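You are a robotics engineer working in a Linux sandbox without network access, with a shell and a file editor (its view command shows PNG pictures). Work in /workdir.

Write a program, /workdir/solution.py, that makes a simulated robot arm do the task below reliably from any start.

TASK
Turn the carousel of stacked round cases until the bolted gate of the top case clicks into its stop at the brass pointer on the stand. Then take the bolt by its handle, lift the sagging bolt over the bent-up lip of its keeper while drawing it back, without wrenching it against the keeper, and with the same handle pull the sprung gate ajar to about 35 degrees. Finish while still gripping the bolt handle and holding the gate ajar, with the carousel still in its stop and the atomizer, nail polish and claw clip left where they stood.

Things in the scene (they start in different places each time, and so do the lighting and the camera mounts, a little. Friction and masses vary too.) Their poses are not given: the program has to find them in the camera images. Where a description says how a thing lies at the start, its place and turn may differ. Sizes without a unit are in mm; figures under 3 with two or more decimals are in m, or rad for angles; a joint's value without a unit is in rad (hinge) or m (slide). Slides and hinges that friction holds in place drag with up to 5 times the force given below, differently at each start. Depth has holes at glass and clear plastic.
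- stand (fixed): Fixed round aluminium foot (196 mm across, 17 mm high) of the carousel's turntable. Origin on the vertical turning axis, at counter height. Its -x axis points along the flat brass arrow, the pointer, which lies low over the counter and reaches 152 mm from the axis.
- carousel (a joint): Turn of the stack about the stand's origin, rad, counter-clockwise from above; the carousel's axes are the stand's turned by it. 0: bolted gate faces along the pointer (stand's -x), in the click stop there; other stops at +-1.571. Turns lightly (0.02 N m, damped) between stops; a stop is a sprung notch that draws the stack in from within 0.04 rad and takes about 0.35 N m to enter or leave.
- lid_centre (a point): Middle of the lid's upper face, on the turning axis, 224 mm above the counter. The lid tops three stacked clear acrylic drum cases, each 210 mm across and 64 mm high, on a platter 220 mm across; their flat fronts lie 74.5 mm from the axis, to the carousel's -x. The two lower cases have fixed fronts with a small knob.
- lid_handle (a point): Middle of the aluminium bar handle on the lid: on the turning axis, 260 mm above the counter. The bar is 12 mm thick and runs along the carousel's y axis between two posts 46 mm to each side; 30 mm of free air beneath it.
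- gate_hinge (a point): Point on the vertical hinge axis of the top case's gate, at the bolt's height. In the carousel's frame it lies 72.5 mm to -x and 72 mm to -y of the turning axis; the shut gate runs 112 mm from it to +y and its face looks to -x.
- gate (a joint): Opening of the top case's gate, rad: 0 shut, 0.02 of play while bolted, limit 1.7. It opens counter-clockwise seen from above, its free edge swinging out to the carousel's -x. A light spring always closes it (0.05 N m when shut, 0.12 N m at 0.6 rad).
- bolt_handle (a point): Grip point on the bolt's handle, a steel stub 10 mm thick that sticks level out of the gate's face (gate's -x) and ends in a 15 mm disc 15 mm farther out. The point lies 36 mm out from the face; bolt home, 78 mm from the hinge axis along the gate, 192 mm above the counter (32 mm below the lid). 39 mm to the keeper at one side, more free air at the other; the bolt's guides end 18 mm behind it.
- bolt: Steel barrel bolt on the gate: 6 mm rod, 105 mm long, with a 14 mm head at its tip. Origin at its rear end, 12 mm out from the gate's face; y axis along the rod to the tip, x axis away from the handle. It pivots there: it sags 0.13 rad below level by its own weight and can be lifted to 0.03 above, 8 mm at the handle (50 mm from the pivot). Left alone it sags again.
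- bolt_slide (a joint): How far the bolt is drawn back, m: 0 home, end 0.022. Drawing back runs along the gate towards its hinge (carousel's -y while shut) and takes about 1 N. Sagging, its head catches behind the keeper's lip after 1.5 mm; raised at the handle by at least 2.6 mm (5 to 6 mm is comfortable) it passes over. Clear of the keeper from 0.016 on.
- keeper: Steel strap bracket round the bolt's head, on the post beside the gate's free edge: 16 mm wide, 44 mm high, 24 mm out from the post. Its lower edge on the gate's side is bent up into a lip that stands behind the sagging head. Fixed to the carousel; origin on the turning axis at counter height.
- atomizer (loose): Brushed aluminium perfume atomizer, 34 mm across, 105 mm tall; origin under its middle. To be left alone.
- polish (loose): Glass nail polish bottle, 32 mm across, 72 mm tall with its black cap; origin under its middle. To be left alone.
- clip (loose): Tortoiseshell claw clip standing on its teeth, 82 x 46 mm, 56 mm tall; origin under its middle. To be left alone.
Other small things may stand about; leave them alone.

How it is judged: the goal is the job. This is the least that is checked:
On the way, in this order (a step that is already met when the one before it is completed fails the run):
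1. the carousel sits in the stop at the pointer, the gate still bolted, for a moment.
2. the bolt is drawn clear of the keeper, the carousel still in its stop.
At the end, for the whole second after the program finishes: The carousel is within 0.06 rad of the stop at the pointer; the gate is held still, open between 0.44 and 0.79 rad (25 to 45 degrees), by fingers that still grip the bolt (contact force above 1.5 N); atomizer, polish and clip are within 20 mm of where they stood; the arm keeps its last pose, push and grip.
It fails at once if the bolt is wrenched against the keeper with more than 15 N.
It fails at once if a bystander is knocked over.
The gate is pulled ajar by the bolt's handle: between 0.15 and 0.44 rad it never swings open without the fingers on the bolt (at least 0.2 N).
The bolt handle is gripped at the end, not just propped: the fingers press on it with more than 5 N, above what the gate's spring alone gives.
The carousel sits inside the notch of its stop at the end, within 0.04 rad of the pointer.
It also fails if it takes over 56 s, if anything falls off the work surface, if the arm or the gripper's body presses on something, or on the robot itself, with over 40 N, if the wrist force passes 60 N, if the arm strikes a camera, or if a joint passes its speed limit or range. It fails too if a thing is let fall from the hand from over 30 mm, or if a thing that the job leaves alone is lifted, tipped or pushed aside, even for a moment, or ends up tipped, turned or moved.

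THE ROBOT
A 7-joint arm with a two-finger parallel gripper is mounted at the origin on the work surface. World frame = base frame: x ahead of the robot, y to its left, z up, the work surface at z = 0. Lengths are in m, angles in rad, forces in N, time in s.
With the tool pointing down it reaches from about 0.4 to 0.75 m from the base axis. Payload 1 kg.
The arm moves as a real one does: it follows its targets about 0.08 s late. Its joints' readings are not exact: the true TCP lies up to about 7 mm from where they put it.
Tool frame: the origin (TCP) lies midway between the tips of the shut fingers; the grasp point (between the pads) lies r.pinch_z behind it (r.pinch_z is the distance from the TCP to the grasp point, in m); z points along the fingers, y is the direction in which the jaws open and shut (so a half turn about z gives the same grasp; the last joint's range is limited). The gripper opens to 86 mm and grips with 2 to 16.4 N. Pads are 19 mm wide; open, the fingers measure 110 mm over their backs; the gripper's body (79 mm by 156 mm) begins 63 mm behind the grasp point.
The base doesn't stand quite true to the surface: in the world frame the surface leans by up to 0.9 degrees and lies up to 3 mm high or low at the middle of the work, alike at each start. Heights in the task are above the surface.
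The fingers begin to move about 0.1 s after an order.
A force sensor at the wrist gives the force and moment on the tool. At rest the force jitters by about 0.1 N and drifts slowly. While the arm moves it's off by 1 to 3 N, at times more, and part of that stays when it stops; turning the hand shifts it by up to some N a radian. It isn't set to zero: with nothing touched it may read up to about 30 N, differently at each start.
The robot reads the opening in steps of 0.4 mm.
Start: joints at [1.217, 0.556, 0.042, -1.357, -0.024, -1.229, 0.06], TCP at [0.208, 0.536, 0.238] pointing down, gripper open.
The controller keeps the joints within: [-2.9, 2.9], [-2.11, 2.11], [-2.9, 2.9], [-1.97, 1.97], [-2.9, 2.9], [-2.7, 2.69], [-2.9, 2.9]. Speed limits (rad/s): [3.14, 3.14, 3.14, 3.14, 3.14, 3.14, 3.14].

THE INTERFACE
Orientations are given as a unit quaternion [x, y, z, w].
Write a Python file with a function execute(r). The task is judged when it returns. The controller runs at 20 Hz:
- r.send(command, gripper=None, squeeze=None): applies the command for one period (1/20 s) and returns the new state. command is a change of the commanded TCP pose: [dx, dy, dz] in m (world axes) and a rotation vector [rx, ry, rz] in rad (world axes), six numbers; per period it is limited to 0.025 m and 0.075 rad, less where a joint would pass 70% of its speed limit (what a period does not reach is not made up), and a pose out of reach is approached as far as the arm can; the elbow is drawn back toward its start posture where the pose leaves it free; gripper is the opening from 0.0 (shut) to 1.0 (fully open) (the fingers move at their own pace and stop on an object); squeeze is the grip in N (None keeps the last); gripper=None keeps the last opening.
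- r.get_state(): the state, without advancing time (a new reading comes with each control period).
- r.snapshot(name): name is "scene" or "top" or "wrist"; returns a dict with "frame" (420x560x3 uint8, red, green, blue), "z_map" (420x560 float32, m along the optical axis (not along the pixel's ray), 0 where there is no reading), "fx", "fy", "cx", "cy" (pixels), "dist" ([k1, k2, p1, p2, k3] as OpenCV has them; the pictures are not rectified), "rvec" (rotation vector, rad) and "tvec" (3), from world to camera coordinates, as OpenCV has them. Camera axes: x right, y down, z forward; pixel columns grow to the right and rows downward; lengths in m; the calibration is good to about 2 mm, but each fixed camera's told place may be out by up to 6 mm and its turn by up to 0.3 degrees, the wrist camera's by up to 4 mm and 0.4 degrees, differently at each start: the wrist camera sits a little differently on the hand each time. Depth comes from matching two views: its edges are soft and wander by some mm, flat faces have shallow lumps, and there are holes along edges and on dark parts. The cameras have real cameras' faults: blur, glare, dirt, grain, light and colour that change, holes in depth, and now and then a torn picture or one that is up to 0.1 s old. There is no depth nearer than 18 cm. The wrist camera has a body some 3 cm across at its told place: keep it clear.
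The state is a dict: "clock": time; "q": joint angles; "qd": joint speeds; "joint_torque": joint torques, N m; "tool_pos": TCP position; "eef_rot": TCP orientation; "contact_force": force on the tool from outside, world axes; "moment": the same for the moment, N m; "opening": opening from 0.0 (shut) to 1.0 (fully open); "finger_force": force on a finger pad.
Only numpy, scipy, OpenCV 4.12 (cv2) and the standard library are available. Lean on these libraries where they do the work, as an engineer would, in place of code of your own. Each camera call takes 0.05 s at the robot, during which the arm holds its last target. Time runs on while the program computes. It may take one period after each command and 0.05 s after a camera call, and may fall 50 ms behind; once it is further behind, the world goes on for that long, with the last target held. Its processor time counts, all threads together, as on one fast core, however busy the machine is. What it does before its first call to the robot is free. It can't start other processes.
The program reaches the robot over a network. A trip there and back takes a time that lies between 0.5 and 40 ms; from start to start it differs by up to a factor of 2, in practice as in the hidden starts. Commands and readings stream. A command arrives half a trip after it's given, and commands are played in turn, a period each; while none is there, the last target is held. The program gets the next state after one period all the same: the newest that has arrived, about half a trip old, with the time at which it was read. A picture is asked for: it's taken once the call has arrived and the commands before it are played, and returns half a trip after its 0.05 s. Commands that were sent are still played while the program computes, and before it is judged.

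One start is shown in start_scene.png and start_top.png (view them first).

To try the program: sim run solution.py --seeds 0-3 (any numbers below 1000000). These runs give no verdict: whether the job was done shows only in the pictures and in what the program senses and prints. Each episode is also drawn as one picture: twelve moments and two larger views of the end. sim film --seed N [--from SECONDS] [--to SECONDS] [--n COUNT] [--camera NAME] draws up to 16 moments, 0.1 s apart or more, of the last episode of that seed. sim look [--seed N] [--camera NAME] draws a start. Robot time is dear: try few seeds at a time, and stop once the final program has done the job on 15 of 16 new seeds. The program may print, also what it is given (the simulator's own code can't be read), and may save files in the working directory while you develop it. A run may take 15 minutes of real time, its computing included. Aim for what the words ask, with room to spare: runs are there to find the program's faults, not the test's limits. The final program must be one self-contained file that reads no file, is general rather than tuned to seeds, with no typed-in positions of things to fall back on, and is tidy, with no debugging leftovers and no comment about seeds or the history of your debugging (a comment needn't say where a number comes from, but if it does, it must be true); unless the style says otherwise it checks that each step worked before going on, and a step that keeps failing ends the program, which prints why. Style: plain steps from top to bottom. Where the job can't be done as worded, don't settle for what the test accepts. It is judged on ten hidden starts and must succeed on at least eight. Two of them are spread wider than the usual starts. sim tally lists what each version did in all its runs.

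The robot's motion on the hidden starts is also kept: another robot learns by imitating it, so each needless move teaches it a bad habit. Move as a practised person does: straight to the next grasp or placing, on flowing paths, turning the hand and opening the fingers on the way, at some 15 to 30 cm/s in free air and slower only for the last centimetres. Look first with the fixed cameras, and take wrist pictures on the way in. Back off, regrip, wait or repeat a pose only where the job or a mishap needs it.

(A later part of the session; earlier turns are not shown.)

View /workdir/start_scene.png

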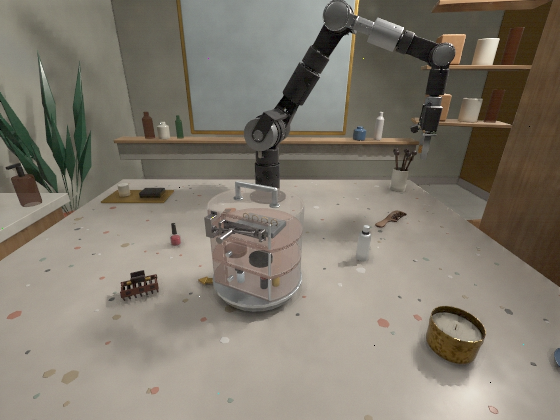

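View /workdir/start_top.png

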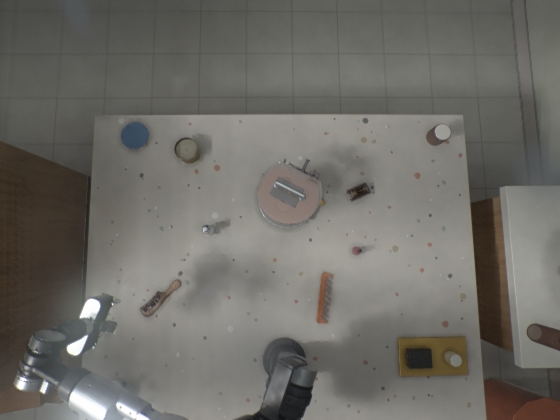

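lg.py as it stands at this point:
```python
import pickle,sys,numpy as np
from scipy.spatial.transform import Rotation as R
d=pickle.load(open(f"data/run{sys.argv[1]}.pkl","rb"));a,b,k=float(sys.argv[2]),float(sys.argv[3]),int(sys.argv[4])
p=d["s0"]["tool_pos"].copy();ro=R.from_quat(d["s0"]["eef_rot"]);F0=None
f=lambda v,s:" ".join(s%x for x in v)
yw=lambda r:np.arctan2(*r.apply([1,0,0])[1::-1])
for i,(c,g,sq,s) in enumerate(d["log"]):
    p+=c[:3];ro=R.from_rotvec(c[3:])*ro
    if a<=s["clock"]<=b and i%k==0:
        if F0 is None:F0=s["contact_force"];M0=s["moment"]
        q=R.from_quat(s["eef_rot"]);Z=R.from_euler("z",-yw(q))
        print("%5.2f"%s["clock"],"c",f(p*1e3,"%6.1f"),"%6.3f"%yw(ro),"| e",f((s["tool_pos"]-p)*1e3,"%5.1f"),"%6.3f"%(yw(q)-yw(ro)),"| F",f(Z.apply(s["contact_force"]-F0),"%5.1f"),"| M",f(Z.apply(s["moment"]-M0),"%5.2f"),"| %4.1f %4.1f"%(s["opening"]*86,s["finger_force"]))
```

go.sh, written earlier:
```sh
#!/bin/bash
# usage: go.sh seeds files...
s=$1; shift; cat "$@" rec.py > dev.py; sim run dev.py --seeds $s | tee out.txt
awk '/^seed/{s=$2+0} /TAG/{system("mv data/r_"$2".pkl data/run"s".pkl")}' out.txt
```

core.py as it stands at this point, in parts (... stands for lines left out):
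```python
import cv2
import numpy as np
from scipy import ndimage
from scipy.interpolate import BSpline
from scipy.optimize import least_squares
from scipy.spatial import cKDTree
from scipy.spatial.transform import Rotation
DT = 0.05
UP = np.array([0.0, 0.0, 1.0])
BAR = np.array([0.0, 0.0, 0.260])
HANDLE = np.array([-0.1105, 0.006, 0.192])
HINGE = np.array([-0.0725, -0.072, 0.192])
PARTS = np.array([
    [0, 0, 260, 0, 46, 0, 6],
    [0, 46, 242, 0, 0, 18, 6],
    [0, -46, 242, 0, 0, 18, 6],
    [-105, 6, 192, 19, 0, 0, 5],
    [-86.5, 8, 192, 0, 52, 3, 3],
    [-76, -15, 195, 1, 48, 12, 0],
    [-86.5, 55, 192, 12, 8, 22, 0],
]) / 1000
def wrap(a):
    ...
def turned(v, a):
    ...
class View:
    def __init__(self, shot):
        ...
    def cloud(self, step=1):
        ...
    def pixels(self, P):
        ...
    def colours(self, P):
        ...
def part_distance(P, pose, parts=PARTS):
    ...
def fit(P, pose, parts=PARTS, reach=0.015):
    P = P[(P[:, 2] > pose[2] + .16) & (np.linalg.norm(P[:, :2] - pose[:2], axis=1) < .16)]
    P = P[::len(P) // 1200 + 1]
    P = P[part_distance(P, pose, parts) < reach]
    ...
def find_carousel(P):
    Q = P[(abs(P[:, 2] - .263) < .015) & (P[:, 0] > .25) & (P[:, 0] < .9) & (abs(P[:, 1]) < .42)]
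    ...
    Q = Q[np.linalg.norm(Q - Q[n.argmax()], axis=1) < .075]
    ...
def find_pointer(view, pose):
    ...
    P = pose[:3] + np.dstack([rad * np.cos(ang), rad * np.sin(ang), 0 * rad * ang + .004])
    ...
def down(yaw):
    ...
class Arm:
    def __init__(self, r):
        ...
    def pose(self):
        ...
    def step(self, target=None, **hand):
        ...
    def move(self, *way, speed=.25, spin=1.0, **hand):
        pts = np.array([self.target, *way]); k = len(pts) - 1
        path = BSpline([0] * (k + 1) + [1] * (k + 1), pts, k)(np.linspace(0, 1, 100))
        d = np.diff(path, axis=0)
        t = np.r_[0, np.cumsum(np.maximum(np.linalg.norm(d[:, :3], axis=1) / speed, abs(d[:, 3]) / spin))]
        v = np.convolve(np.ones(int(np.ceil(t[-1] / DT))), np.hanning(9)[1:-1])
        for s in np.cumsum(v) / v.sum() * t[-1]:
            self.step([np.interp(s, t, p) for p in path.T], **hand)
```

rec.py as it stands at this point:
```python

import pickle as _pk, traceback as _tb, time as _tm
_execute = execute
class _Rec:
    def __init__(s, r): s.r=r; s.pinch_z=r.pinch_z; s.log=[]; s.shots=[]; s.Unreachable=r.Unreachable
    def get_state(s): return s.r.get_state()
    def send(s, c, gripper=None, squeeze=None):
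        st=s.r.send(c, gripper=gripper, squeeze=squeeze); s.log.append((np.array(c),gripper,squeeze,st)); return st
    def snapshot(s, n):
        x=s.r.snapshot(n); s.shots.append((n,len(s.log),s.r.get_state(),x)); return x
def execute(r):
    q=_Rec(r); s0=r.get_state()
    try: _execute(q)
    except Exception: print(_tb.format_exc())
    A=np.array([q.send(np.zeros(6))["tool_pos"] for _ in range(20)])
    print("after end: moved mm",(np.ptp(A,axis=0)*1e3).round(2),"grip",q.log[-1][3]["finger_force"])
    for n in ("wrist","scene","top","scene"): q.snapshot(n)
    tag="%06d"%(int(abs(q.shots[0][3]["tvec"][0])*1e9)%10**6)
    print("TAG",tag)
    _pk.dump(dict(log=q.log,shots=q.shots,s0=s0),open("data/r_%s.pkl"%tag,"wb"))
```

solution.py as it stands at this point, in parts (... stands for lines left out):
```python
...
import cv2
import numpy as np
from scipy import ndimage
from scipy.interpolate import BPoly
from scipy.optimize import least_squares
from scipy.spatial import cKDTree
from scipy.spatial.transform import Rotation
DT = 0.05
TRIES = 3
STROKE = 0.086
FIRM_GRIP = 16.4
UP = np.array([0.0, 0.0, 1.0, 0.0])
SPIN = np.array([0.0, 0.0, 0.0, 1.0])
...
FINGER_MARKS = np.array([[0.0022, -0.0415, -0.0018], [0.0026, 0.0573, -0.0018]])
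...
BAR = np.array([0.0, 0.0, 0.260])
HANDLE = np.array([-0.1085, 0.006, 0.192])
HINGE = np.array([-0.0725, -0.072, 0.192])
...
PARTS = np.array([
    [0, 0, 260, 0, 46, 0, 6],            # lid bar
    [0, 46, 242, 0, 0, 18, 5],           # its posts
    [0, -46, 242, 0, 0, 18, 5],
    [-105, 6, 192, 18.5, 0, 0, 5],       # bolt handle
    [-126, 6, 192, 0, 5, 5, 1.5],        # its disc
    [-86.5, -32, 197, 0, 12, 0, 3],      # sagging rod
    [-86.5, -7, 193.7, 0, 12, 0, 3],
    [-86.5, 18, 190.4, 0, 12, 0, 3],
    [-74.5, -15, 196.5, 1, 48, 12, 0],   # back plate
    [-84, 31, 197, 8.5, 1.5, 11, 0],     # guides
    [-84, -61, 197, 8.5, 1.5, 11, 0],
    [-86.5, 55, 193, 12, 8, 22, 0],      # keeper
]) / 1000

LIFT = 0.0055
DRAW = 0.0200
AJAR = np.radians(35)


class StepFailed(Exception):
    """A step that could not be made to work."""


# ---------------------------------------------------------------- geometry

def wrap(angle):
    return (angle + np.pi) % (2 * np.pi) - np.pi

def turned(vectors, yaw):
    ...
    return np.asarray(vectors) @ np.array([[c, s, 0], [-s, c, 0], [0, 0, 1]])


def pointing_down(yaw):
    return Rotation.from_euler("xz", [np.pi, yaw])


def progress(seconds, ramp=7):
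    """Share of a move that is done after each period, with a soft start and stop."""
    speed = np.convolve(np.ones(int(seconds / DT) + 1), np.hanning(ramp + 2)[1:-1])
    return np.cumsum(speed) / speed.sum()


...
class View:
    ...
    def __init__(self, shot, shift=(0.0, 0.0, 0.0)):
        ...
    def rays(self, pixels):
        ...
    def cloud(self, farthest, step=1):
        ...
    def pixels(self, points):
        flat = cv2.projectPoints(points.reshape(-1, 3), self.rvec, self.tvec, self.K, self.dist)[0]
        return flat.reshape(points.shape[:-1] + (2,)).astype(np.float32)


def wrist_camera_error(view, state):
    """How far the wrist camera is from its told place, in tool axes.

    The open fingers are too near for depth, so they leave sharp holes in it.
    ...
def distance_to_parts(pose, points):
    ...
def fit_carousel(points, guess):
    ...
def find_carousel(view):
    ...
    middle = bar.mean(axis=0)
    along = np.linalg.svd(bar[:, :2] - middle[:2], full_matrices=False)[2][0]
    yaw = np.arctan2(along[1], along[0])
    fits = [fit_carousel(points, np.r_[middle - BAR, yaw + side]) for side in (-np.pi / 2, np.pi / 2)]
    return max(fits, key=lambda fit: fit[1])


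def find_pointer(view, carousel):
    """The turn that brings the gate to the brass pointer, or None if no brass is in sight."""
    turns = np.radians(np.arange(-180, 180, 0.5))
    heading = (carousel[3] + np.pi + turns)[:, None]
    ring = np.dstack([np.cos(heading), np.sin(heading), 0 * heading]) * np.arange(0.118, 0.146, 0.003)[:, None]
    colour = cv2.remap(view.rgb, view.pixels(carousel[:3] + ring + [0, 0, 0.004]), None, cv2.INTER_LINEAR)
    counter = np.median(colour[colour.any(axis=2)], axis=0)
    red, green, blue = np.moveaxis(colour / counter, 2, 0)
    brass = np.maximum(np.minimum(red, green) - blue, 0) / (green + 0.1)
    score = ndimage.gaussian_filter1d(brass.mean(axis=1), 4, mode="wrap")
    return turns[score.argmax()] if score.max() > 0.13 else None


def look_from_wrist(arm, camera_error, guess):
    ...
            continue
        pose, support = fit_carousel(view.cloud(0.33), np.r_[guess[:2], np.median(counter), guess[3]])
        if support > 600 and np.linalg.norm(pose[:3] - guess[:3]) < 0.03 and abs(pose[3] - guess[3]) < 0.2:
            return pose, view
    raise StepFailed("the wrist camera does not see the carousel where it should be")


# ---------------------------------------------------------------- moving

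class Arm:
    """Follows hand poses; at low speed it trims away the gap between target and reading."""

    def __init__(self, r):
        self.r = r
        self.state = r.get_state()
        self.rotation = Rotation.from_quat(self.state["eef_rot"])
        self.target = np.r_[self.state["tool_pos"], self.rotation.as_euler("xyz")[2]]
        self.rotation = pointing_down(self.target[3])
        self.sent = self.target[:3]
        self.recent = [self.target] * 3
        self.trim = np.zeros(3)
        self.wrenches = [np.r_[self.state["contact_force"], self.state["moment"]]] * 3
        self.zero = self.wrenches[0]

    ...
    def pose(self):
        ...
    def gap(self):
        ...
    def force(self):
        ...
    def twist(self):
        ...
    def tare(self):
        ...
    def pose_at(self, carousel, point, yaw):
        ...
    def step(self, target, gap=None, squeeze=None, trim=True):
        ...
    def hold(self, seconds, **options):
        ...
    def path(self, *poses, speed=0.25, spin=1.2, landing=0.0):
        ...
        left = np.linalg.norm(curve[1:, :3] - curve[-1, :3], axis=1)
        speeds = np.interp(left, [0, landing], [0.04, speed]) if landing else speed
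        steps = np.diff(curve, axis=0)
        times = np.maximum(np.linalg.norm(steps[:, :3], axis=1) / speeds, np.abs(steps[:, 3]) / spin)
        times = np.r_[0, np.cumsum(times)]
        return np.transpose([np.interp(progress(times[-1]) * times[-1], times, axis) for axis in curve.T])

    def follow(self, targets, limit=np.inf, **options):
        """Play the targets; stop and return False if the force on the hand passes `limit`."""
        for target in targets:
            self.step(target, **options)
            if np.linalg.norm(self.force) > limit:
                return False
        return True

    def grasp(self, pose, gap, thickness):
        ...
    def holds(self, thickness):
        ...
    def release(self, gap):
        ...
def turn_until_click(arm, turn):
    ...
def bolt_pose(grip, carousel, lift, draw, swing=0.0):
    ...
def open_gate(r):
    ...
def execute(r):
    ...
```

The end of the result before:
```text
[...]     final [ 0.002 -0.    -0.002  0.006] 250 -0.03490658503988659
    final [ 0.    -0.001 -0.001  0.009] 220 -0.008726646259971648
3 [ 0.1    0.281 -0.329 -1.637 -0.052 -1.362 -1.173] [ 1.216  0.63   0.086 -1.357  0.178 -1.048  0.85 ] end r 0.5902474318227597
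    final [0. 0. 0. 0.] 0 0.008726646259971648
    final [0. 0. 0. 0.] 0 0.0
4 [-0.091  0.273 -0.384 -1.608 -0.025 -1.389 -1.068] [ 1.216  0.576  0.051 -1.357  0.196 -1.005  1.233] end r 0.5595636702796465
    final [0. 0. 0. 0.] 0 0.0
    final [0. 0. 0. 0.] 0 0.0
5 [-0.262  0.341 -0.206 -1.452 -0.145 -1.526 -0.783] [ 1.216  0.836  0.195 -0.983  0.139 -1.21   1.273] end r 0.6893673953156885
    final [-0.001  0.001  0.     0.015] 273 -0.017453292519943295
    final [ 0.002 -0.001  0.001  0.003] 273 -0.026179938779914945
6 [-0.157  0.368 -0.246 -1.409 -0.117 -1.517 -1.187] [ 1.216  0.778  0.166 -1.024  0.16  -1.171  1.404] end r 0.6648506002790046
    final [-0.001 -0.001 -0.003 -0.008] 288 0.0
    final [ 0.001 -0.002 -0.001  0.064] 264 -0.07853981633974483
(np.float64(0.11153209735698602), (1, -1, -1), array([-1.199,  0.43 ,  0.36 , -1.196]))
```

```bash
cd /workdir; python3 - <<'E'
s=open('solution.py').read()
s=s.replace('''LIFT = 0.0055
DRAW = 0.0200
AJAR = np.radians(35)


class StepFailed(Exception):
    """A step that could not be made to work."""
''','''BAR_THICKNESS, BAR_GAP = 0.012, 0.036
HANDLE_THICKNESS, HANDLE_GAP = 0.010, 0.026
HOVER = 0.07            # height over a handle from which the wrist camera has depth on it
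LIFT = 0.005
DRAW = 0.020
AJAR = np.radians(35)
FORCE_LIMIT = 10.0      # a guarded move stops at this force on the hand ...
TWIST_LIMIT = 0.6       # ... or at this moment about the vertical


class Mishap(Exception):
    """A step went wrong; the hand is clear again and can have another go."""


class GiveUp(Exception):
    """The job cannot be finished."""
''')
s=s.replace('''def progress(seconds, ramp=7):''','''def progress(seconds):''').replace("np.hanning(ramp + 2)","np.hanning(9)")
a=s.index("def find_pointer");b=s.index("# ---------------------------------------------------------------- moving")
s=s[:a]+'''def find_pointer(view, carousel, near=0.0, within=np.pi):
    """The turn that brings the gate to the brass pointer, or None if no brass is in sight."""
    turns = near + np.arange(-within, within, 0.008)
    heading = (carousel[3] + np.pi + turns)[:, None]
    ring = np.dstack([np.cos(heading), np.sin(heading), 0 * heading]) * np.arange(0.118, 0.146, 0.003)[:, None]
    colour = view.colours(carousel[:3] + ring + [0, 0, 0.004]) + 1
    red, green, blue = np.moveaxis(colour / np.median(colour, axis=(0, 1)), 2, 0)
    brass = np.maximum(np.minimum(red, green) - blue, 0) / (green + 0.1)
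    score = ndimage.gaussian_filter1d(brass.mean(axis=1), 4, mode="wrap")
    return turns[score.argmax()] if score.max() > 0.15 else None


def hinge_strip(r, carousel):
    """Upright edges around the lower cases' hinge rod in a scene picture, one column per STRIP_STEP of turn."""
    rod = np.array([turned([*HINGE[:2], 0], carousel[3] + turn) for turn in np.arange(-75, 75) * STRIP_STEP])
    wall = carousel[:3] + rod + np.linspace(0.035, 0.135, 40)[:, None, None] * UP[:3]
    shade = np.log(View(r.snapshot("scene")).colours(wall).mean(axis=2) + 5)
    return ndimage.gaussian_filter1d(shade.reshape(5, 8, -1).mean(axis=1), 2.5, order=1)


def has_turned(r, carousel, earlier):
    """True if every one of several pictures shows that the carousel has turned since the `earlier` strip."""
    for _ in range(TRIES):
        match = cv2.matchTemplate(hinge_strip(r, carousel), earlier[:, 50:-50], cv2.TM_CCOEFF_NORMED)[0]
        print("strip %.3f %.2f" % ((match.argmax() - 50) * STRIP_STEP, match.max()))  #DBG
        if abs(match.argmax() - 50) * STRIP_STEP < 0.035 or match.max() < 0.6:
            return False
    return True


'''+s[b:]
s=s.replace('''HOVER = 0.07 ''','''STRIP_STEP = 0.004
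HOVER = 0.07 ''')
s=s.replace('''.astype(np.float32)


def wrist_camera_error''','''.astype(np.float32)

    def colours(self, points):
        return cv2.remap(self.rgb, self.pixels(points), None, cv2.INTER_LINEAR).astype(np.float32)


def wrist_camera_error''')
s=s.replace('''        self.state = r.get_state()
        self.rotation = Rotation.from_quat(self.state["eef_rot"])
        self.target = np.r_[self.state["tool_pos"], self.rotation.as_euler("xyz")[2]]
''','''        self.camera_error = wrist_camera_error(View(r.snapshot("wrist")), r.get_state())
        self.state = r.get_state()
        self.target = np.r_[self.state["tool_pos"], Rotation.from_quat(self.state["eef_rot"]).as_euler("xyz")[2]]
''')
a=s.index("    def follow(")
s=s[:a]+'''    def follow(self, targets, guarded=False, gap=None):
        """Play the targets; a guarded move stops and returns False if the hand meets resistance."""
        mx = np.zeros(2)  #DBG
        for target in targets:
            self.step(target, gap=gap)
            mx = np.maximum(mx, [np.linalg.norm(self.force), abs(self.twist)])  #DBG
            if guarded and (np.linalg.norm(self.force) > FORCE_LIMIT or abs(self.twist) > TWIST_LIMIT):
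                print("GUARD", mx.round(2))  #DBG
                return False
        if guarded: print("max F,T", mx.round(2), self.state["clock"], end="; ")  #DBG
        return True

    def holds(self, thickness):
        return self.state["finger_force"] > 8 and abs(self.gap - thickness) < 0.003

    def grasp(self, pose, gap, thickness):
        """Come down on `pose` and shut the fingers; True if they hold something of that thickness."""
        self.tare()
        descent = self.path(pose + 0.05 * UP, pose + 0.03 * UP, pose, speed=0.18, landing=0.04)
        if not self.follow(descent, guarded=True, gap=gap):
            return False
        self.hold(DT)
        self.hold(0.1, gap=0.0, squeeze=FIRM_GRIP)      # the fingers have yet to touch
        self.tare()
        for _ in range(20):
            self.hold(DT, trim=False)
            if self.holds(thickness):
                self.hold(DT, trim=False)
                print("grip", (turned((self.pose - self.target)[:3], -pose[3]) * 1e3).round(1))  #DBG
                return True
        return False

    def release(self, gap):
        self.hold(0.2, gap=gap, trim=False)

    def back_off(self, gap, grasp_pose):
        """Let go and rise to the hovering height over a grasp."""
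        self.release(gap)
        self.follow(self.path(self.target + (grasp_pose[2] + HOVER - self.target[2]) * UP, speed=0.15))

    def look(self, guess):
        """Refine the carousel's pose in a wrist picture; returns the pose and the picture."""
        for _ in range(TRIES):
            self.hold(0.1)
            view = View(self.r.snapshot("wrist"), self.rotation.apply(self.camera_error))
            heights = view.cloud(0.7, step=10)[:, 2]
            counter = heights[np.abs(heights) < 0.025]
            if len(counter) < 50:
                continue
            pose, support = fit_carousel(view.cloud(0.33), np.r_[guess[:2], np.median(counter), guess[3]])
            print("look", support, (turned((pose - guess)[:3], -pose[3]) * 1e3).round(1), round(pose[3] - guess[3], 3), end="; ")  #DBG
            if support > 600 and np.linalg.norm(pose[:3] - guess[:3]) < 0.03 and abs(pose[3] - guess[3]) < 0.25:
                return pose, view
        raise GiveUp("the wrist camera does not see the carousel where it should be")


# ---------------------------------------------------------------- the steps

def survey(r):
    """The carousel's pose as a fixed camera sees it now, and its pose once it is in the pointer's stop."""
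    for camera in ("scene", "scene", "top") * TRIES:
        view = View(r.snapshot(camera))
        carousel, support = find_carousel(view)
        turn = find_pointer(view, carousel) if support > 70 else None
        if turn is not None:
            # Yaws are counted on from the arm's bearing, which keeps the last joint in its range.
            bearing = np.arctan2(carousel[1], carousel[0])
            stop = np.r_[carousel[:3], bearing + wrap(carousel[3] + turn + np.pi - bearing) - np.pi]
            print(camera, support, carousel[:2].round(3), "pointer %.0f turn %.2f" % (np.degrees(stop[3] + np.pi), turn))  #DBG
            return stop - turn * SPIN, stop
    raise GiveUp("the fixed cameras do not show the carousel and its pointer")


def grip_lid_bar(arm, carousel, stop):
    """Take the lid bar, the way round that leaves the wrist room to turn; returns the refined carousel pose."""
    across = np.pi + np.copysign(np.pi / 2, np.arctan2(stop[1], stop[0]) - stop[3] - np.pi)
    above = arm.pose_at(carousel, BAR, carousel[3] + across) + HOVER * UP
    rising = 0.8 * arm.target + 0.2 * above + 0.1 * UP
    arm.follow(arm.path(rising, above + 0.03 * UP, above, speed=0.28), gap=STROKE)
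    carousel, _ = arm.look(carousel)
    grip = arm.pose_at(carousel, BAR, carousel[3] + across)
    if not arm.grasp(grip, BAR_GAP, BAR_THICKNESS):
        arm.back_off(BAR_GAP, grip)
        raise Mishap("the fingers did not close on the lid bar")
    return carousel


def turn_until_click(arm, carousel, stop):
    """Turn the bar until the torque has risen on the stop's rim and fallen in its notch, and let go.

    Returns the carousel's new pose.
    """
    start, turn = arm.target[3], stop[3] - carousel[3]
    way = np.copysign(1, turn)
    speed = peak = 0.0
    while (left := way * (start + turn - arm.target[3])) > -0.2:
        speed = min(speed + 0.15, np.interp(left, [0.03, 0.1, 0.3], [0.15, 0.3, 0.9]))
        give = 0.00006 * (arm.force - np.clip(arm.force, -3, 3))    # yield to the turntable's bearing
        arm.step(arm.target + np.r_[give, way * speed * DT], trim=False)
        resistance = -way * arm.twist
        if np.linalg.norm(arm.force) > 30 or resistance > 1.5:
            arm.back_off(BAR_GAP, arm.target)
            raise GiveUp("the carousel is jammed")
        if left < 0.15:
            peak = max(peak, resistance)
        if left < 0.08 and peak > 0.27 and resistance < peak - 0.14:
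            break
    print("click left %.3f peak %.2f" % (left, peak))  #DBG
    arm.release(BAR_GAP)
    return carousel + (arm.pose[3] - start) * SPIN


def go_over_bolt(arm, carousel):
    """Rise clear of the lid bar and swing out over the bolt handle, jaws along the gate."""
    above = arm.pose_at(carousel, HANDLE + [0.012, 0, HOVER], carousel[3] + np.pi)
    clear = arm.target + 0.055 * UP
    arm.follow(arm.path(clear, clear, above + 0.05 * UP, above))


def faces_pointer(view, carousel, stop):
    """Judge by the pointer in the wrist picture, or else by where the fixed camera saw it."""
    expected = stop[3] - carousel[3]
    seen = find_pointer(view, carousel, near=expected, within=0.3)
    print("ptr %.3f" % expected, seen and round(seen, 3))  #DBG
    return abs(expected if seen is None else seen) < 0.06


def grip_bolt(arm, carousel):
    """Take the bolt handle; returns the hand's pose."""
    grip = arm.pose_at(carousel, HANDLE, carousel[3] + np.pi)
    if not arm.grasp(grip, HANDLE_GAP, HANDLE_THICKNESS):
        arm.back_off(HANDLE_GAP, grip)
        raise Mishap("the fingers did not close on the bolt handle")
    return np.r_[arm.pose[:3], grip[3]]


def bolt_pose(grip, carousel, lift, draw, swing=0.0):
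    """Hand pose for a bolt, gripped at `grip`, that is lifted and drawn on a gate that is swung open."""
    hinge = carousel[:3] + turned(HINGE, carousel[3])
    reach = grip[:3] + turned([0, -draw, lift], carousel[3]) - hinge
    return np.r_[hinge + turned(reach, swing), grip[3] + swing]


def put_bolt_back(arm, carousel, grip):
    """After a mishap: shut the gate, slide the bolt home, let go and rise."""
    lift, swing = (arm.target - grip)[2:]
    if swing > 0.01:
        arm.follow([bolt_pose(grip, carousel, lift, DRAW, swing * (1 - s)) for s in progress(2 * swing)])
    arm.follow(arm.path(grip + lift * UP, speed=0.03))
    arm.back_off(HANDLE_GAP, grip)


def draw_bolt(arm, carousel, grip, lift):
    """Lift the bolt over the keeper's lip and draw it back, in one curve; True if it came all the way."""
    lifted, drawn = bolt_pose(grip, carousel, lift, 0), bolt_pose(grip, carousel, lift, DRAW)
    free = arm.follow(arm.path(lifted, lifted, lifted, drawn, speed=0.02), guarded=True)
    return free and arm.holds(HANDLE_THICKNESS) and np.linalg.norm((arm.pose - drawn)[:2]) < 0.0035


def pull_gate(arm, carousel, grip, lift):
    """Swing the hand about the hinge, easing the bolt off its end stop; True if the gate came along."""
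    arc = [bolt_pose(grip, carousel, lift, DRAW - 0.002 * s, AJAR * s) for s in progress(1.1)]
    free = arm.follow(arc, guarded=True)
    if free:
        arm.hold(0.3, trim=False)
    if not arm.holds(HANDLE_THICKNESS):
        raise GiveUp("the bolt handle slipped out of the fingers")
    return free and np.linalg.norm((arm.pose - arc[-1])[:2]) < 0.007


def open_gate(r):
    # 1. Find the carousel and the pointer.
    carousel, stop = survey(r)
    arm = Arm(r)
    seated, lift = False, LIFT

    for _ in range(TRIES):
        try:
            # 2. Turn the carousel by its lid bar until it clicks into the stop.
            if not seated:
                carousel = grip_lid_bar(arm, carousel, stop)
                carousel = turn_until_click(arm, carousel, stop)
                go_over_bolt(arm, carousel)

            # 3. From over the bolt, check that the gate faces the pointer.
            in_stop = hinge_strip(r, stop)
            carousel, view = arm.look(carousel)
            seated = faces_pointer(view, carousel, stop)
            if not seated:
                raise Mishap("the carousel is not in the stop at the pointer")

            # 4. Take the bolt by its handle.
            grip = grip_bolt(arm, carousel)

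            # 5. Lift the bolt and draw it back.
            if not draw_bolt(arm, carousel, grip, lift) or has_turned(r, stop, in_stop):
                put_bolt_back(arm, carousel, grip)
                lift = LIFT + 0.0015
                raise Mishap("the bolt caught on its keeper")

            # 6. Pull the gate ajar and keep hold of it.
            if not pull_gate(arm, carousel, grip, lift) or has_turned(r, stop, in_stop):
                put_bolt_back(arm, carousel, grip)
                raise Mishap("the gate did not swing open with the carousel in its stop")
            return
        except Mishap as mishap:
            print("Mishap:", mishap)
    raise GiveUp(f"{TRIES} tries ended in the mishaps above")


def execute(r):
    try:
        open_gate(r)
        print("Done: the gate is held ajar by its bolt handle.")
    except GiveUp as reason:
        print("Stopped:", reason)
'''
open('work.py','w').write(s)
s=open('rec.py').read()
s=s.replace('''A=np.array([q.send(np.zeros(6))["tool_pos"] for _ in range(20)])''','''B=[]
    while not B or B[-1]["clock"]-B[0]["clock"]<1: B.append(r.get_state()); r.snapshot("top")
    A=np.array([b["tool_pos"] for b in B]);print("end speeds mm/s",(np.linalg.norm(np.diff(A,axis=0),axis=1)/np.diff([b["clock"] for b in B])*1e3).round(0))''').replace('q.log[-1][3]["finger_force"]','round(min(b["finger_force"] for b in B),1)').replace('"top","scene")','"top")')
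open('rec.py','w').write(s)
E
grep -v '#DBG' work.py > solution.py; ./go.sh 7-10 work.py
```

```text
seed 7: ran (14.69 s, 0.06 s of it while the program computed)
  peaks (forces smoothed over 0.04 s; joint_speed as a share of its limit): {'wrist_N': 7.91, 'joint_speed': 0.32}
  printed:
    scene 1020 [0.544 0.211] pointer -56 turn -0.77
    look 5604 [ 8.   1.2 -5.4] 0.005; max F,T [1.68 0.02] 3.375; grip [-2.2  0.2 -0. ]
    click left -0.001 peak 0.52
    look 6976 [-0.  -1.3  1.4] 0.027; ptr -0.010 -0.022
    max F,T [1.71 0.02] 8.45; grip [-0.5  0.6 -2.7]
    max F,T [5.85 0.14] 10.25; strip 0.000 0.99
    max F,T [3.9  0.14] 11.7583; strip 0.000 1.00
    Done: the gate is held ajar by its bolt handle.
    end speeds mm/s [21. 11.  4.  2.  7.  4.  1.  3.  3.  4.  6.  3.  1.  3.  1.  1.  1.  2.
      0.]
    after end: moved mm [0.64 3.45 0.37] grip 16.4
    TAG 010763
seed 8: ran (15.07 s, 0.06 s of it while the program computed)
  peaks (forces smoothed over 0.04 s; joint_speed as a share of its limit): {'wrist_N': 8.2, 'joint_speed': 0.32}
  printed:
    scene 754 [0.505 0.15 ] pointer -49 turn -1.13
    look 6045 [ 9.3 -4.7  0.2] 0.003; max F,T [1.31 0.01] 3.4333; grip [-1.5  1.   0.2]
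    click left 0.006 peak 0.45
    look 7120 [-0.8 -1.1  1.5] 0.008; ptr 0.000 -0.02
    max F,T [1.95 0.02] 8.85; grip [-0.9  1.  -2.4]
    max F,T [5.36 0.18] 10.65; strip 0.000 1.00
    max F,T [4.76 0.15] 12.1667; strip 0.000 1.00
    Done: the gate is held ajar by its bolt handle.
    end speeds mm/s [9. 8. 0. 1. 0. 0. 0. 0. 1. 0. 0. 1. 0. 0. 0. 1. 1. 0.]
    after end: moved mm [0.12 0.93 0.04] grip 16.4
    TAG 542681
seed 9: ran (15.3 s, 0.05 s of it while the program computed)
  peaks (forces smoothed over 0.04 s; joint_speed as a share of its limit): {'wrist_N': 7.32, 'joint_speed': 0.32}
  printed:
    scene 756 [0.463 0.007] pointer -48 turn -1.01
    look 5720 [-2.7 -2.4 -1.8] -0.005; max F,T [1.27 0.02] 3.7833; grip [ 0.1 -0.  -0.8]
    click left 0.009 peak 0.55
    look 7376 [-1.7 -1.9  1.4] -0.009; ptr 0.015 -0.013
    max F,T [2.05 0.01] 9.0667; grip [-0.8  0.4 -2.3]
    max F,T [5.   0.15] 10.8667; strip 0.000 1.00
    max F,T [5.   0.17] 12.375; strip 0.000 1.00
    Done: the gate is held ajar by its bolt handle.
    end speeds mm/s [ 1.  1.  5. 11.  8.  1.  1.  2.  1.  0.  0.  1.  1.  1.  0.  0.  1.  0.]
    after end: moved mm [0.39 1.63 0.26] grip 16.4
    TAG 936847
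seed 10: ran (22.94 s, 0.05 s of it while the program computed)
  peaks (forces smoothed over 0.04 s; joint_speed as a share of its limit): {'wrist_N': 8.69, 'joint_speed': 0.31}
  printed:
    scene 844 [0.524 0.057] pointer -79 turn -0.88
    look 5328 [ 3.5  2.9 -1.8] 0.015; max F,T [1.4  0.02] 3.725; grip [-0.3  0.5 -1.2]
    click left -0.206 peak 0.26
    look 7008 [-2.3  0.1  1.2] 0.003; ptr 0.204 0.2
    Mishap: the carousel is not in the stop at the pointer
    look 5902 [-0.4 -0.4 -1. ] 0.008; max F,T [1.81 0.02] 12.0583; grip [-0.3  1.  -0.2]
    click left -0.048 peak 0.48
    look 6510 [ 0.7 -0.5  1.1] -0.053; ptr -0.000 -0.012
    max F,T [1.91 0.02] 16.725; grip [-0.2  0.8 -2. ]
    max F,T [6.09 0.16] 18.525; strip 0.000 0.99
    max F,T [5.94 0.15] 20.0333; strip 0.000 0.98
    Done: the gate is held ajar by its bolt handle.
    end speeds mm/s [18.  1.  1.  1.  1.  1.  0.  1.  1.  1.  1.  0.  0.  1.  1.  1.  0.  0.]
    after end: moved mm [0.7  0.98 0.1 ] grip 16.4
    TAG 505417
seed 7 drawn, picture: /workdir/pics/film_20_7.png
seed 8 drawn, picture: /workdir/pics/film_20_8.png
seed 9 drawn, picture: /workdir/pics/film_20_9.png
seed 10 drawn, picture: /workdir/pics/film_20_10.png
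4 run
```

```bash
cd /workdir; python3 lg.py 10 3.6 7.2 1; echo; python3 lg.py 10 12 14.3 2;  echo; python3 lg.py 7 11.2 12.2 1; python3 - <<'E'
import pickle,numpy as np
np.set_printoptions(precision=1,suppress=True,linewidth=170)
for n in (7,):
  d=pickle.load(open(f"data/run{n}.pkl","rb"));L=d["log"];q0=L[-1][3]["q"];print(q0)
  for c,g,s,st in L[-16:]: print("%.2f"%st["clock"],(st["q"]-q0)*1e3,st["joint_torque"])
  print((d["shots"][-1][2]["q"]-q0)*1e3)
E
```

```text
 3.62 c  518.6   55.3  243.1  1.088 | e   1.5   1.2   8.0 -0.001 | F   0.0   0.0   0.0 | M  0.00  0.00  0.00 | 35.9  0.0
 3.67 c  518.6   55.3  242.8  1.088 | e   1.5   1.0   7.4 -0.000 | F  -0.5  -0.3   0.2 | M  0.00  0.00  0.00 | 35.9  0.0
 3.73 c  518.5   55.3  242.7  1.088 | e   1.6   0.8   7.1  0.000 | F  -0.4  -0.1   0.3 | M  0.01 -0.00 -0.00 | 35.9  0.0
 3.77 c  518.5   55.4  242.6  1.088 | e   1.7   0.6   6.9  0.001 | F  -0.5  -0.1   0.6 | M -0.00 -0.01  0.00 | 35.9  0.0
 3.83 c  518.5   55.5  242.6  1.088 | e   1.8   0.5   6.6  0.002 | F  -0.1  -0.1   0.4 | M -0.01  0.02  0.02 | 35.9  0.0
 3.88 c  518.4   55.5  242.6  1.088 | e   1.8   0.5   6.3  0.001 | F  -0.4   0.0   0.5 | M  0.02  0.01  0.00 | 35.9  0.0
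 3.92 c  518.4   55.6  242.6  1.088 | e   1.7   0.5   6.0  0.001 | F  -0.5   0.1   0.3 | M -0.02 -0.01  0.01 | 33.0  0.0
 3.98 c  518.4   55.6  242.6  1.088 | e   1.6   0.6   5.7  0.001 | F  -0.1  -0.3   0.3 | M -0.01 -0.00  0.01 | 26.2  0.0
 4.03 c  518.4   55.6  242.6  1.088 | e   1.6   0.6   5.5  0.001 | F  -0.4  -0.0   0.2 | M  0.02 -0.01 -0.01 | 17.6  0.0
 4.08 c  518.4   55.6  242.6  1.088 | e   1.0   0.9   5.3  0.002 | F  -0.5   1.7   0.2 | M  0.22  0.08  0.06 | 11.8 16.3
 4.12 c  518.4   55.6  242.6  1.088 | e   1.0   0.9   5.3  0.001 | F  -0.7   1.3   1.8 | M  0.24  0.06  0.03 | 11.8 16.4
 4.17 c  518.4   55.6  242.6  1.080 | e   1.0   0.9   5.3  0.008 | F  -0.3   1.7   3.6 | M  0.38  0.03  0.05 | 11.8 16.4
 4.22 c  518.4   55.6  242.6  1.065 | e   1.0   0.8   5.3  0.019 | F  -0.5   2.1   3.8 | M  0.36  0.07  0.11 | 11.8 16.4
 4.28 c  518.4   55.6  242.6  1.043 | e   1.0   0.9   5.3  0.031 | F  -0.5   2.1   3.9 | M  0.37  0.09  0.17 | 11.8 16.5
 4.33 c  518.4   55.6  242.6  1.013 | e   1.1   0.9   5.3  0.044 | F  -0.9   2.3   3.9 | M  0.38  0.08  0.16 | 11.8 16.5
 4.38 c  518.4   55.6  242.7  0.975 | e   1.1   0.8   5.2  0.056 | F  -0.3   1.9   3.2 | M  0.39  0.05  0.16 | 11.8 16.5
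 4.42 c  518.4   55.6  242.7  0.930 | e   1.2   0.8   5.3  0.069 | F  -0.5   0.5   1.2 | M  0.13 -0.04  0.15 | 11.8 16.5
 4.47 c  518.4   55.6  242.7  0.885 | e   1.2   0.8   5.3  0.074 | F   0.9  -0.4  -1.0 | M -0.01 -0.22  0.21 | 11.8 16.5
 4.53 c  518.4   55.6  242.7  0.840 | e   1.3   0.7   5.3  0.074 | F   1.7  -1.2  -3.4 | M -0.29 -0.36  0.18 | 11.8 16.5
 4.58 c  518.4   55.6  242.7  0.795 | e   1.4   0.7   5.3  0.074 | F   1.4  -2.2  -4.2 | M -0.35 -0.43  0.13 | 11.8 16.5
 4.62 c  518.4   55.6  242.6  0.750 | e   1.4   0.7   5.4  0.073 | F   2.8  -2.7  -4.0 | M -0.30 -0.44  0.13 | 11.8 16.5
 4.67 c  518.4   55.6  242.5  0.705 | e   1.5   0.6   5.5  0.074 | F   2.5  -1.9  -4.3 | M -0.30 -0.42  0.10 | 11.8 16.5
 4.72 c  518.5   55.6  242.4  0.660 | e   1.5   0.5   5.5  0.074 | F   2.6  -1.8  -4.0 | M -0.26 -0.40  0.11 | 11.8 16.5
 4.78 c  518.5   55.6  242.3  0.615 | e   1.5   0.5   5.6  0.074 | F   2.7  -0.7  -3.4 | M -0.21 -0.37  0.08 | 11.8 16.5
 4.83 c  518.5   55.6  242.2  0.570 | e   1.6   0.4   5.7  0.074 | F   3.1  -1.3  -2.3 | M -0.13 -0.33  0.07 | 11.8 16.5
 4.88 c  518.5   55.6  242.2  0.525 | e   1.7   0.4   5.7  0.073 | F   3.0  -0.2  -2.2 | M -0.13 -0.29  0.06 | 11.8 16.5
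 4.92 c  518.5   55.6  242.2  0.480 | e   1.7   0.3   5.7  0.073 | F   2.7  -0.1  -2.0 | M -0.09 -0.24  0.06 | 11.8 16.5
 4.97 c  518.5   55.6  242.2  0.437 | e   1.8   0.2   5.7  0.071 | F   2.4  -0.0  -2.1 | M -0.06 -0.21  0.05 | 11.8 16.5
 5.03 c  518.5   55.6  242.2  0.401 | e   1.8   0.2   5.7  0.064 | F   1.4  -0.8  -1.9 | M -0.09 -0.24  0.01 | 11.8 16.5
 5.08 c  518.5   55.6  242.2  0.370 | e   1.8   0.1   5.7  0.055 | F   2.5  -0.5  -2.3 | M -0.07 -0.22 -0.03 | 11.8 16.4
 5.12 c  518.5   55.6  242.2  0.344 | e   1.9   0.1   5.7  0.047 | F   1.9  -0.2  -2.5 | M -0.06 -0.23 -0.05 | 11.8 16.4
 5.17 c  518.5   55.6  242.2  0.322 | e   1.8   0.0   5.7  0.041 | F   2.2  -0.0  -2.3 | M -0.07 -0.22 -0.08 | 11.8 16.4
 5.22 c  518.5   55.6  242.2  0.303 | e   1.9  -0.0   5.7  0.035 | F   2.3  -0.5  -1.9 | M -0.08 -0.22 -0.07 | 11.8 16.4
 5.28 c  518.5   55.6  242.2  0.286 | e   1.9  -0.0   5.7  0.033 | F   2.7  -0.2  -2.1 | M -0.06 -0.23  0.04 | 11.8 16.5
 5.33 c  518.5   55.6  242.2  0.272 | e   1.9  -0.0   5.8  0.033 | F   3.0  -0.6  -2.3 | M -0.09 -0.20  0.14 | 11.8 16.8
 5.38 c  518.5   55.6  242.2  0.260 | e   1.9  -0.0   5.7  0.032 | F   2.9  -0.2  -2.3 | M -0.07 -0.21  0.22 | 11.8 17.2
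 5.42 c  518.5   55.6  242.2  0.249 | e   1.8  -0.1   5.7  0.029 | F   2.6  -0.9  -3.8 | M -0.15 -0.36  0.24 | 12.2 17.4
 5.47 c  518.5   55.6  242.2  0.239 | e   1.7  -0.1   5.8  0.025 | F   3.5  -1.2  -4.4 | M -0.22 -0.31  0.25 | 12.2 17.8
 5.53 c  518.5   55.6  242.1  0.230 | e   1.7  -0.1   5.9  0.021 | F   3.6  -0.5  -4.2 | M -0.16 -0.35  0.25 | 12.6 18.0
 5.58 c  518.5   55.6  241.9  0.222 | e   1.6  -0.1   6.0  0.018 | F   3.4  -0.6  -4.2 | M -0.21 -0.30  0.27 | 12.6 18.2
 5.62 c  518.6   55.6  241.8  0.214 | e   1.5  -0.1   6.1  0.015 | F   3.0  -0.6  -4.6 | M -0.17 -0.36  0.26 | 12.6 18.2
 5.67 c  518.6   55.6  241.7  0.207 | e   1.5  -0.2   6.2  0.012 | F   3.2  -0.8  -5.0 | M -0.22 -0.38  0.23 | 12.6 17.8
 5.72 c  518.6   55.6  241.6  0.199 | e   1.5  -0.2   6.4  0.008 | F   3.8  -1.0  -5.1 | M -0.21 -0.39  0.11 | 12.2 16.9
 5.78 c  518.6   55.6  241.4  0.192 | e   1.5  -0.3   6.5  0.002 | F   4.0  -0.7  -5.2 | M -0.21 -0.41 -0.11 | 11.8 16.2
 5.83 c  518.7   55.6  241.3  0.184 | e   1.3  -0.3   6.7 -0.002 | F   3.5  -0.7  -5.5 | M -0.13 -0.39 -0.26 | 11.8 16.2
 5.88 c  518.8   55.6  241.1  0.177 | e   1.3  -0.3   6.8  0.004 | F   3.5  -1.4  -4.7 | M -0.33 -0.33 -0.14 | 11.8 16.3
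 5.92 c  518.8   55.6  241.0  0.169 | e   1.2  -0.3   7.0  0.007 | F   2.9  -1.6  -3.9 | M -0.35 -0.24 -0.05 | 11.8 16.4
 5.97 c  518.8   55.6  240.8  0.162 | e   1.2  -0.3   7.1  0.009 | F   2.2  -1.8  -2.9 | M -0.37 -0.12 -0.01 | 11.8 16.5
 6.03 c  518.8   55.6  240.8  0.154 | e   1.2  -0.3   7.1  0.011 | F   1.8  -1.7  -2.0 | M -0.40 -0.03  0.03 | 11.8 16.6
 6.08 c  518.8   55.6  240.8  0.147 | e   1.2  -0.3   7.1  0.012 | F   0.9  -1.7  -0.7 | M -0.41  0.07  0.07 | 11.8 16.7
 6.12 c  518.8   55.6  240.8  0.139 | e   1.2  -0.3   7.1  0.012 | F   0.2  -2.0   0.1 | M -0.41  0.17  0.10 | 12.2 16.9
 6.17 c  518.8   55.6  240.8  0.132 | e   1.2  -0.3   7.1  0.013 | F  -0.2  -2.3   1.2 | M -0.42  0.29  0.14 | 12.2 17.1
 6.22 c  518.8   55.6  240.8  0.124 | e   1.2  -0.3   7.1  0.013 | F  -1.0  -2.1   2.0 | M -0.42  0.36  0.15 | 12.2 17.4
 6.28 c  518.8   55.6  240.8  0.117 | e   1.2  -0.3   7.1  0.014 | F  -0.9  -2.3   3.1 | M -0.44  0.45  0.20 | 12.2 17.7
 6.33 c  518.8   55.6  240.8  0.109 | e   1.2  -0.3   7.1  0.013 | F  -1.6  -2.3   3.5 | M -0.44  0.47  0.21 | 12.6 17.8
 6.38 c  518.8   55.6  240.8  0.102 | e   1.2  -0.3   7.1  0.012 | F  -1.5  -2.1   4.1 | M -0.47  0.75  0.19 | 12.6 17.7
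 6.42 c  518.8   55.6  240.8  0.094 | e   1.3  -0.3   7.1  0.011 | F  -2.8  -2.5   4.9 | M -0.46  0.75  0.17 | 12.6 17.6
 6.47 c  518.8   55.6  240.9  0.087 | e   1.3  -0.4   7.0  0.009 | F  -2.3  -2.5   4.6 | M -0.51  0.68  0.09 | 12.2 17.0
 6.53 c  518.8   55.6  240.9  0.079 | e   1.2  -0.4   6.9  0.006 | F  -2.1  -2.2   4.5 | M -0.49  0.68 -0.05 | 11.8 16.4
 6.58 c  518.8   55.6  241.0  0.072 | e   1.3  -0.5   6.9 -0.001 | F  -2.8  -2.2   4.3 | M -0.48  0.60 -0.32 | 11.8 16.1
 6.62 c  518.8   55.6  241.1  0.064 | e   1.4  -0.5   6.8 -0.002 | F  -2.0  -1.9   4.4 | M -0.45  0.69 -0.41 | 11.8 16.3
 6.67 c  518.8   55.6  241.1  0.057 | e   1.4  -0.5   6.8  0.003 | F  -2.0  -2.5   4.1 | M -0.53  0.67 -0.28 | 11.8 16.3
 6.72 c  518.8   55.6  241.2  0.049 | e   1.4  -0.5   6.7  0.006 | F  -1.9  -2.7   4.0 | M -0.56  0.67 -0.23 | 11.8 16.3
 6.78 c  518.8   55.6  241.2  0.042 | e   1.4  -0.5   6.7  0.009 | F  -2.1  -3.0   3.8 | M -0.59  0.65 -0.16 | 11.8 16.3
 6.83 c  518.8   55.6  241.2  0.034 | e   1.4  -0.5   6.7  0.010 | F  -2.1  -3.0   3.7 | M -0.66  0.64 -0.14 | 11.8 16.3
 6.88 c  518.8   55.6  241.2  0.027 | e   1.4  -0.5   6.7  0.009 | F  -1.6  -3.4   3.6 | M -0.70  0.63 -0.19 | 11.8 16.3
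 6.92 c  518.8   55.6  241.2  0.019 | e   1.4  -0.5   6.6  0.008 | F  -1.6  -3.3   3.6 | M -0.71  0.62 -0.19 | 11.8 16.3
 6.97 c  518.8   55.6  241.2  0.012 | e   1.4  -0.5   6.6  0.009 | F  -1.9  -3.8   3.2 | M -0.77  0.60 -0.18 | 11.8 16.3
 7.03 c  518.8   55.6  241.2  0.004 | e   1.4  -0.5   6.6  0.009 | F  -1.7  -3.7   2.9 | M -0.78  0.60 -0.17 | 11.8 16.3
 7.08 c  518.8   55.6  241.2 -0.003 | e   1.4  -0.5   6.6  0.009 | F  -1.3  -3.9   2.7 | M -0.84  0.60 -0.17 | 11.8 16.3
 7.12 c  518.8   55.5  241.2 -0.011 | e   1.4  -0.5   6.6  0.009 | F  -1.3  -4.4   2.8 | M -0.86  0.60 -0.18 | 11.8 16.3
 7.17 c  518.8   55.5  241.2 -0.011 | e   1.4  -0.5   6.6  0.002 | F  -1.4  -4.3   2.6 | M -0.87  0.59 -0.19 | 11.8 16.3

12.06 c  518.5   53.4  242.6 -0.002 | e   1.6   0.6   7.2  0.000 | F   0.0   0.0   0.0 | M  0.00  0.00  0.00 | 35.9  0.0
12.16 c  518.5   53.4  242.5 -0.002 | e   1.7   0.5   7.1 -0.000 | F   0.3  -0.1   0.4 | M  0.00  0.01  0.03 | 35.9  0.0
12.26 c  518.5   53.3  242.5 -0.002 | e   1.6   0.5   7.0 -0.000 | F   0.2   0.0   0.3 | M  0.00 -0.00  0.00 | 33.0  0.0
12.36 c  518.5   53.3  242.5 -0.002 | e   1.4   0.5   6.8 -0.000 | F   0.2  -0.2   0.3 | M  0.00  0.01  0.03 | 17.6  0.0
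12.46 c  518.5   53.3  242.5 -0.002 | e   1.4   1.5   6.6  0.002 | F  -0.1   0.2   1.1 | M  0.11 -0.05  0.06 | 11.8 16.4
12.56 c  518.5   53.3  242.5  0.021 | e   1.4   1.5   6.7 -0.017 | F  -0.1   0.5   0.6 | M  0.11 -0.06 -0.03 | 11.8 16.4
12.66 c  518.5   53.3  242.5  0.066 | e   1.4   1.5   6.6 -0.038 | F   0.3   0.6   0.4 | M  0.17 -0.06 -0.17 | 11.8 16.5
12.76 c  518.5   53.3  242.5  0.102 | e   1.4   1.6   6.6 -0.032 | F  -0.9   1.3   3.5 | M  0.27  0.13 -0.04 | 11.8 16.4
12.86 c  518.5   53.3  242.5  0.129 | e   1.4   1.6   6.6 -0.030 | F  -1.6   1.4   5.7 | M  0.35  0.26 -0.22 | 11.8 16.6
12.96 c  518.5   53.3  242.8  0.150 | e   1.5   1.6   6.3 -0.028 | F  -2.0   1.8   7.5 | M  0.36  0.31 -0.33 | 11.8 17.0
13.06 c  518.5   53.3  243.3  0.168 | e   1.5   1.6   5.8 -0.026 | F  -2.3   2.2   7.6 | M  0.39  0.38 -0.36 | 12.2 17.4
13.16 c  518.5   53.3  243.8  0.183 | e   1.6   1.6   5.3 -0.025 | F  -2.2   2.2   7.6 | M  0.40  0.46 -0.37 | 12.2 17.6
13.26 c  518.5   53.3  244.3  0.198 | e   1.7   1.6   4.7 -0.025 | F  -1.5   2.1   7.2 | M  0.41  0.30 -0.38 | 12.6 17.9
13.36 c  518.5   53.3  244.8  0.213 | e   1.8   1.7   4.2 -0.026 | F  -1.1   2.0   7.0 | M  0.40  0.21 -0.41 | 12.6 18.3
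13.46 c  518.5   53.3  245.3  0.228 | e   1.8   1.6   3.7 -0.027 | F  -0.6   1.6   7.0 | M  0.37  0.09 -0.45 | 12.9 18.7
13.56 c  518.5   53.3  245.7  0.243 | e   1.8   1.7   3.3 -0.026 | F  -0.0   1.8   5.7 | M  0.33 -0.02 -0.39 | 12.9 18.4
13.66 c  518.5   53.3  245.9  0.250 | e   1.8   1.8   3.1 -0.011 | F   0.4   1.5   4.5 | M  0.30 -0.13 -0.11 | 12.2 16.2
13.76 c  518.5   53.3  245.9  0.250 | e   0.9   1.1   2.7 -0.000 | F  -0.1  -0.5   0.4 | M -0.05 -0.07  0.08 | 14.7  0.0
13.86 c  518.5   53.3  246.4  0.250 | e   0.7  -0.0   2.5 -0.001 | F  -0.1  -0.6  -0.3 | M -0.05 -0.06  0.08 | 29.8  0.0
13.96 c  518.9   53.3  254.0  0.250 | e  -1.6   0.8  -3.4  0.001 | F  -1.0   0.7  -1.1 | M  0.00 -0.03  0.08 | 35.2  0.0
14.06 c  519.5   52.4  272.4  0.234 | e  -1.7   0.5 -11.0  0.015 | F  -1.3   0.2  -1.1 | M -0.02 -0.01  0.08 | 35.9  0.0
14.16 c  520.7   45.9  287.8  0.128 | e  -0.6   6.5  -5.3  0.085 | F  -1.2  -0.2   0.3 | M  0.04  0.01  0.08 | 35.9  0.0
14.26 c  521.8   38.5  291.8  0.010 | e   1.9   8.1   5.3  0.097 | F   0.1   0.5   1.2 | M  0.03 -0.03  0.04 | 35.9  0.0

11.21 c  633.2  123.4  176.5 -0.569 | e  -0.5   3.4   6.6 -0.044 | F   0.0   0.0   0.0 | M  0.00  0.00  0.00 |  9.7 16.4
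11.26 c  635.0  123.1  176.5 -0.543 | e  -0.4   3.6   6.5 -0.044 | F   0.6  -0.1   0.4 | M  0.04 -0.01  0.00 |  9.7 16.4
11.31 c  636.7  122.9  176.5 -0.516 | e  -0.4   3.8   6.5 -0.044 | F   0.6   0.0   0.2 | M  0.07  0.02 -0.02 |  9.7 16.4
11.36 c  638.4  122.6  176.5 -0.490 | e  -0.4   4.1   6.5 -0.044 | F   0.3   1.1   0.0 | M  0.11  0.03 -0.02 |  9.7 16.4
11.41 c  640.2  122.4  176.5 -0.463 | e  -0.4   4.4   6.5 -0.044 | F   0.4   0.9  -0.6 | M  0.15  0.03 -0.02 |  9.7 16.4
11.46 c  641.9  122.2  176.5 -0.436 | e  -0.3   4.7   6.5 -0.044 | F   0.7   1.4  -0.4 | M  0.20  0.04 -0.05 |  9.7 16.4
11.51 c  643.6  122.1  176.5 -0.411 | e  -0.3   5.0   6.5 -0.044 | F   0.2   1.6  -0.4 | M  0.22  0.05 -0.06 |  9.7 16.4
11.56 c  645.1  121.9  176.5 -0.389 | e  -0.0   5.4   6.5 -0.040 | F   0.2   1.4  -0.0 | M  0.28  0.07 -0.05 |  9.7 16.4
11.61 c  646.2  121.7  176.5 -0.372 | e   0.5   5.7   6.4 -0.033 | F   0.7   1.7   0.5 | M  0.32  0.08 -0.05 |  9.7 16.4
11.66 c  646.8  121.5  176.5 -0.362 | e   1.1   6.2   6.3 -0.024 | F   0.2   2.5   0.3 | M  0.38  0.10 -0.04 |  9.7 16.4
11.71 c  647.1  121.2  176.5 -0.358 | e   1.6   6.6   6.2 -0.015 | F  -0.1   3.0   0.4 | M  0.51  0.12 -0.05 |  9.7 16.4
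11.76 c  647.2  120.9  176.5 -0.357 | e   1.9   7.0   6.2 -0.007 | F   0.3   3.5   0.2 | M  0.62  0.13 -0.09 |  9.7 16.5
11.81 c  647.2  120.5  176.6 -0.357 | e   1.9   6.9   6.3 -0.003 | F   0.4   3.7  -0.4 | M  0.64  0.10 -0.11 |  9.7 16.5
11.86 c  647.2  120.5  176.6 -0.357 | e   1.8   6.2   6.5 -0.000 | F   0.1   3.9  -0.3 | M  0.62  0.11 -0.12 |  9.7 16.5
11.91 c  647.2  120.5  176.6 -0.357 | e   1.7   5.5   6.5  0.001 | F  -0.0   3.8   0.0 | M  0.62  0.12 -0.09 |  9.7 16.5
11.96 c  647.2  120.5  176.6 -0.357 | e   1.6   5.3   6.5  0.002 | F   0.2   3.6  -0.2 | M  0.60  0.09 -0.09 |  9.7 16.5
12.01 c  647.2  120.5  176.6 -0.357 | e   1.6   5.3   6.6  0.003 | F   0.7   3.4  -0.5 | M  0.56  0.05 -0.11 |  9.7 16.5
12.06 c  647.2  120.5  176.6 -0.357 | e   1.6   5.2   6.7  0.003 | F   0.4   4.2  -0.9 | M  0.64  0.09 -0.10 |  9.7 16.5
[ 0.1  0.8  0.2 -1.1 -0.1 -1.3  0.6]
11.31 [ 30.  -19.6 -51.3 -42.4  36.8  28.8 191.2] [ -3.9 -25.2   1.8  13.4  -2.   -0.6  -0.3]
11.36 [ 25.6 -17.3 -43.8 -37.3  31.7  25.7 167.1] [ -4.  -25.2   1.8  13.3  -2.   -0.6  -0.3]
11.41 [ 21.4 -14.8 -36.4 -32.   26.7  22.6 143. ] [ -4.2 -25.3   1.8  13.3  -2.1  -0.6  -0.3]
11.46 [ 17.3 -12.3 -29.2 -26.6  21.8  19.4 118.8] [ -4.3 -25.4   1.7  13.3  -2.2  -0.7  -0.3]
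11.51 [ 13.3  -9.8 -21.9 -21.1  17.   16.1  94.7] [ -4.4 -25.5   1.6  13.2  -2.2  -0.7  -0.4]
11.56 [  9.6  -7.1 -15.  -15.6  12.3  12.9  71.2] [ -4.4 -25.8   1.4  13.1  -2.3  -0.7  -0.4]
11.61 [  6.3  -4.6  -8.7 -10.5   8.3   9.9  49.8] [ -4.4 -26.3   1.1  13.   -2.3  -0.7  -0.3]
11.66 [ 3.6 -2.5 -3.8 -6.3  5.2  7.4 32.3] [ -4.4 -26.8   0.9  12.8  -2.4  -0.7  -0.3]
11.71 [ 2.  -1.  -0.6 -3.3  3.2  5.5 19.2] [ -4.7 -27.    0.5  12.7  -2.6  -0.9  -0.3]
11.76 [ 1.3 -0.2  0.8 -1.5  2.1  4.3 11.3] [ -5.5 -26.9   0.2  12.7  -2.7  -1.   -0.4]
11.81 [ 1.1 -0.   0.9 -0.8  1.1  3.2  6.8] [ -6.2 -26.5  -1.   12.8  -2.7  -1.   -0.4]
11.86 [ 0.6 -0.1  0.7 -0.6  0.5  1.9  4.1] [ -5.9 -26.2  -2.6  12.9  -2.8  -1.   -0.4]
11.91 [-0.1 -0.   0.6 -0.5  0.   0.9  2.3] [ -5.4 -25.9  -4.2  12.9  -2.7  -1.   -0.4]
11.96 [-0.3 -0.   0.6 -0.4 -0.1  0.4  1.4] [ -5.4 -25.5  -6.   13.   -2.7  -0.9  -0.4]
12.01 [-0.1 -0.   0.6 -0.2 -0.5  0.2  0.8] [ -5.4 -25.1  -7.8  13.   -2.6  -1.   -0.4]
12.06 [0. 0. 0. 0. 0. 0. 0.] [ -5.3 -24.7  -7.6  12.9  -2.5  -1.   -0.4]
[-0.3  0.8 -7.   0.3 -0.3 -3.7 -4.5]
```

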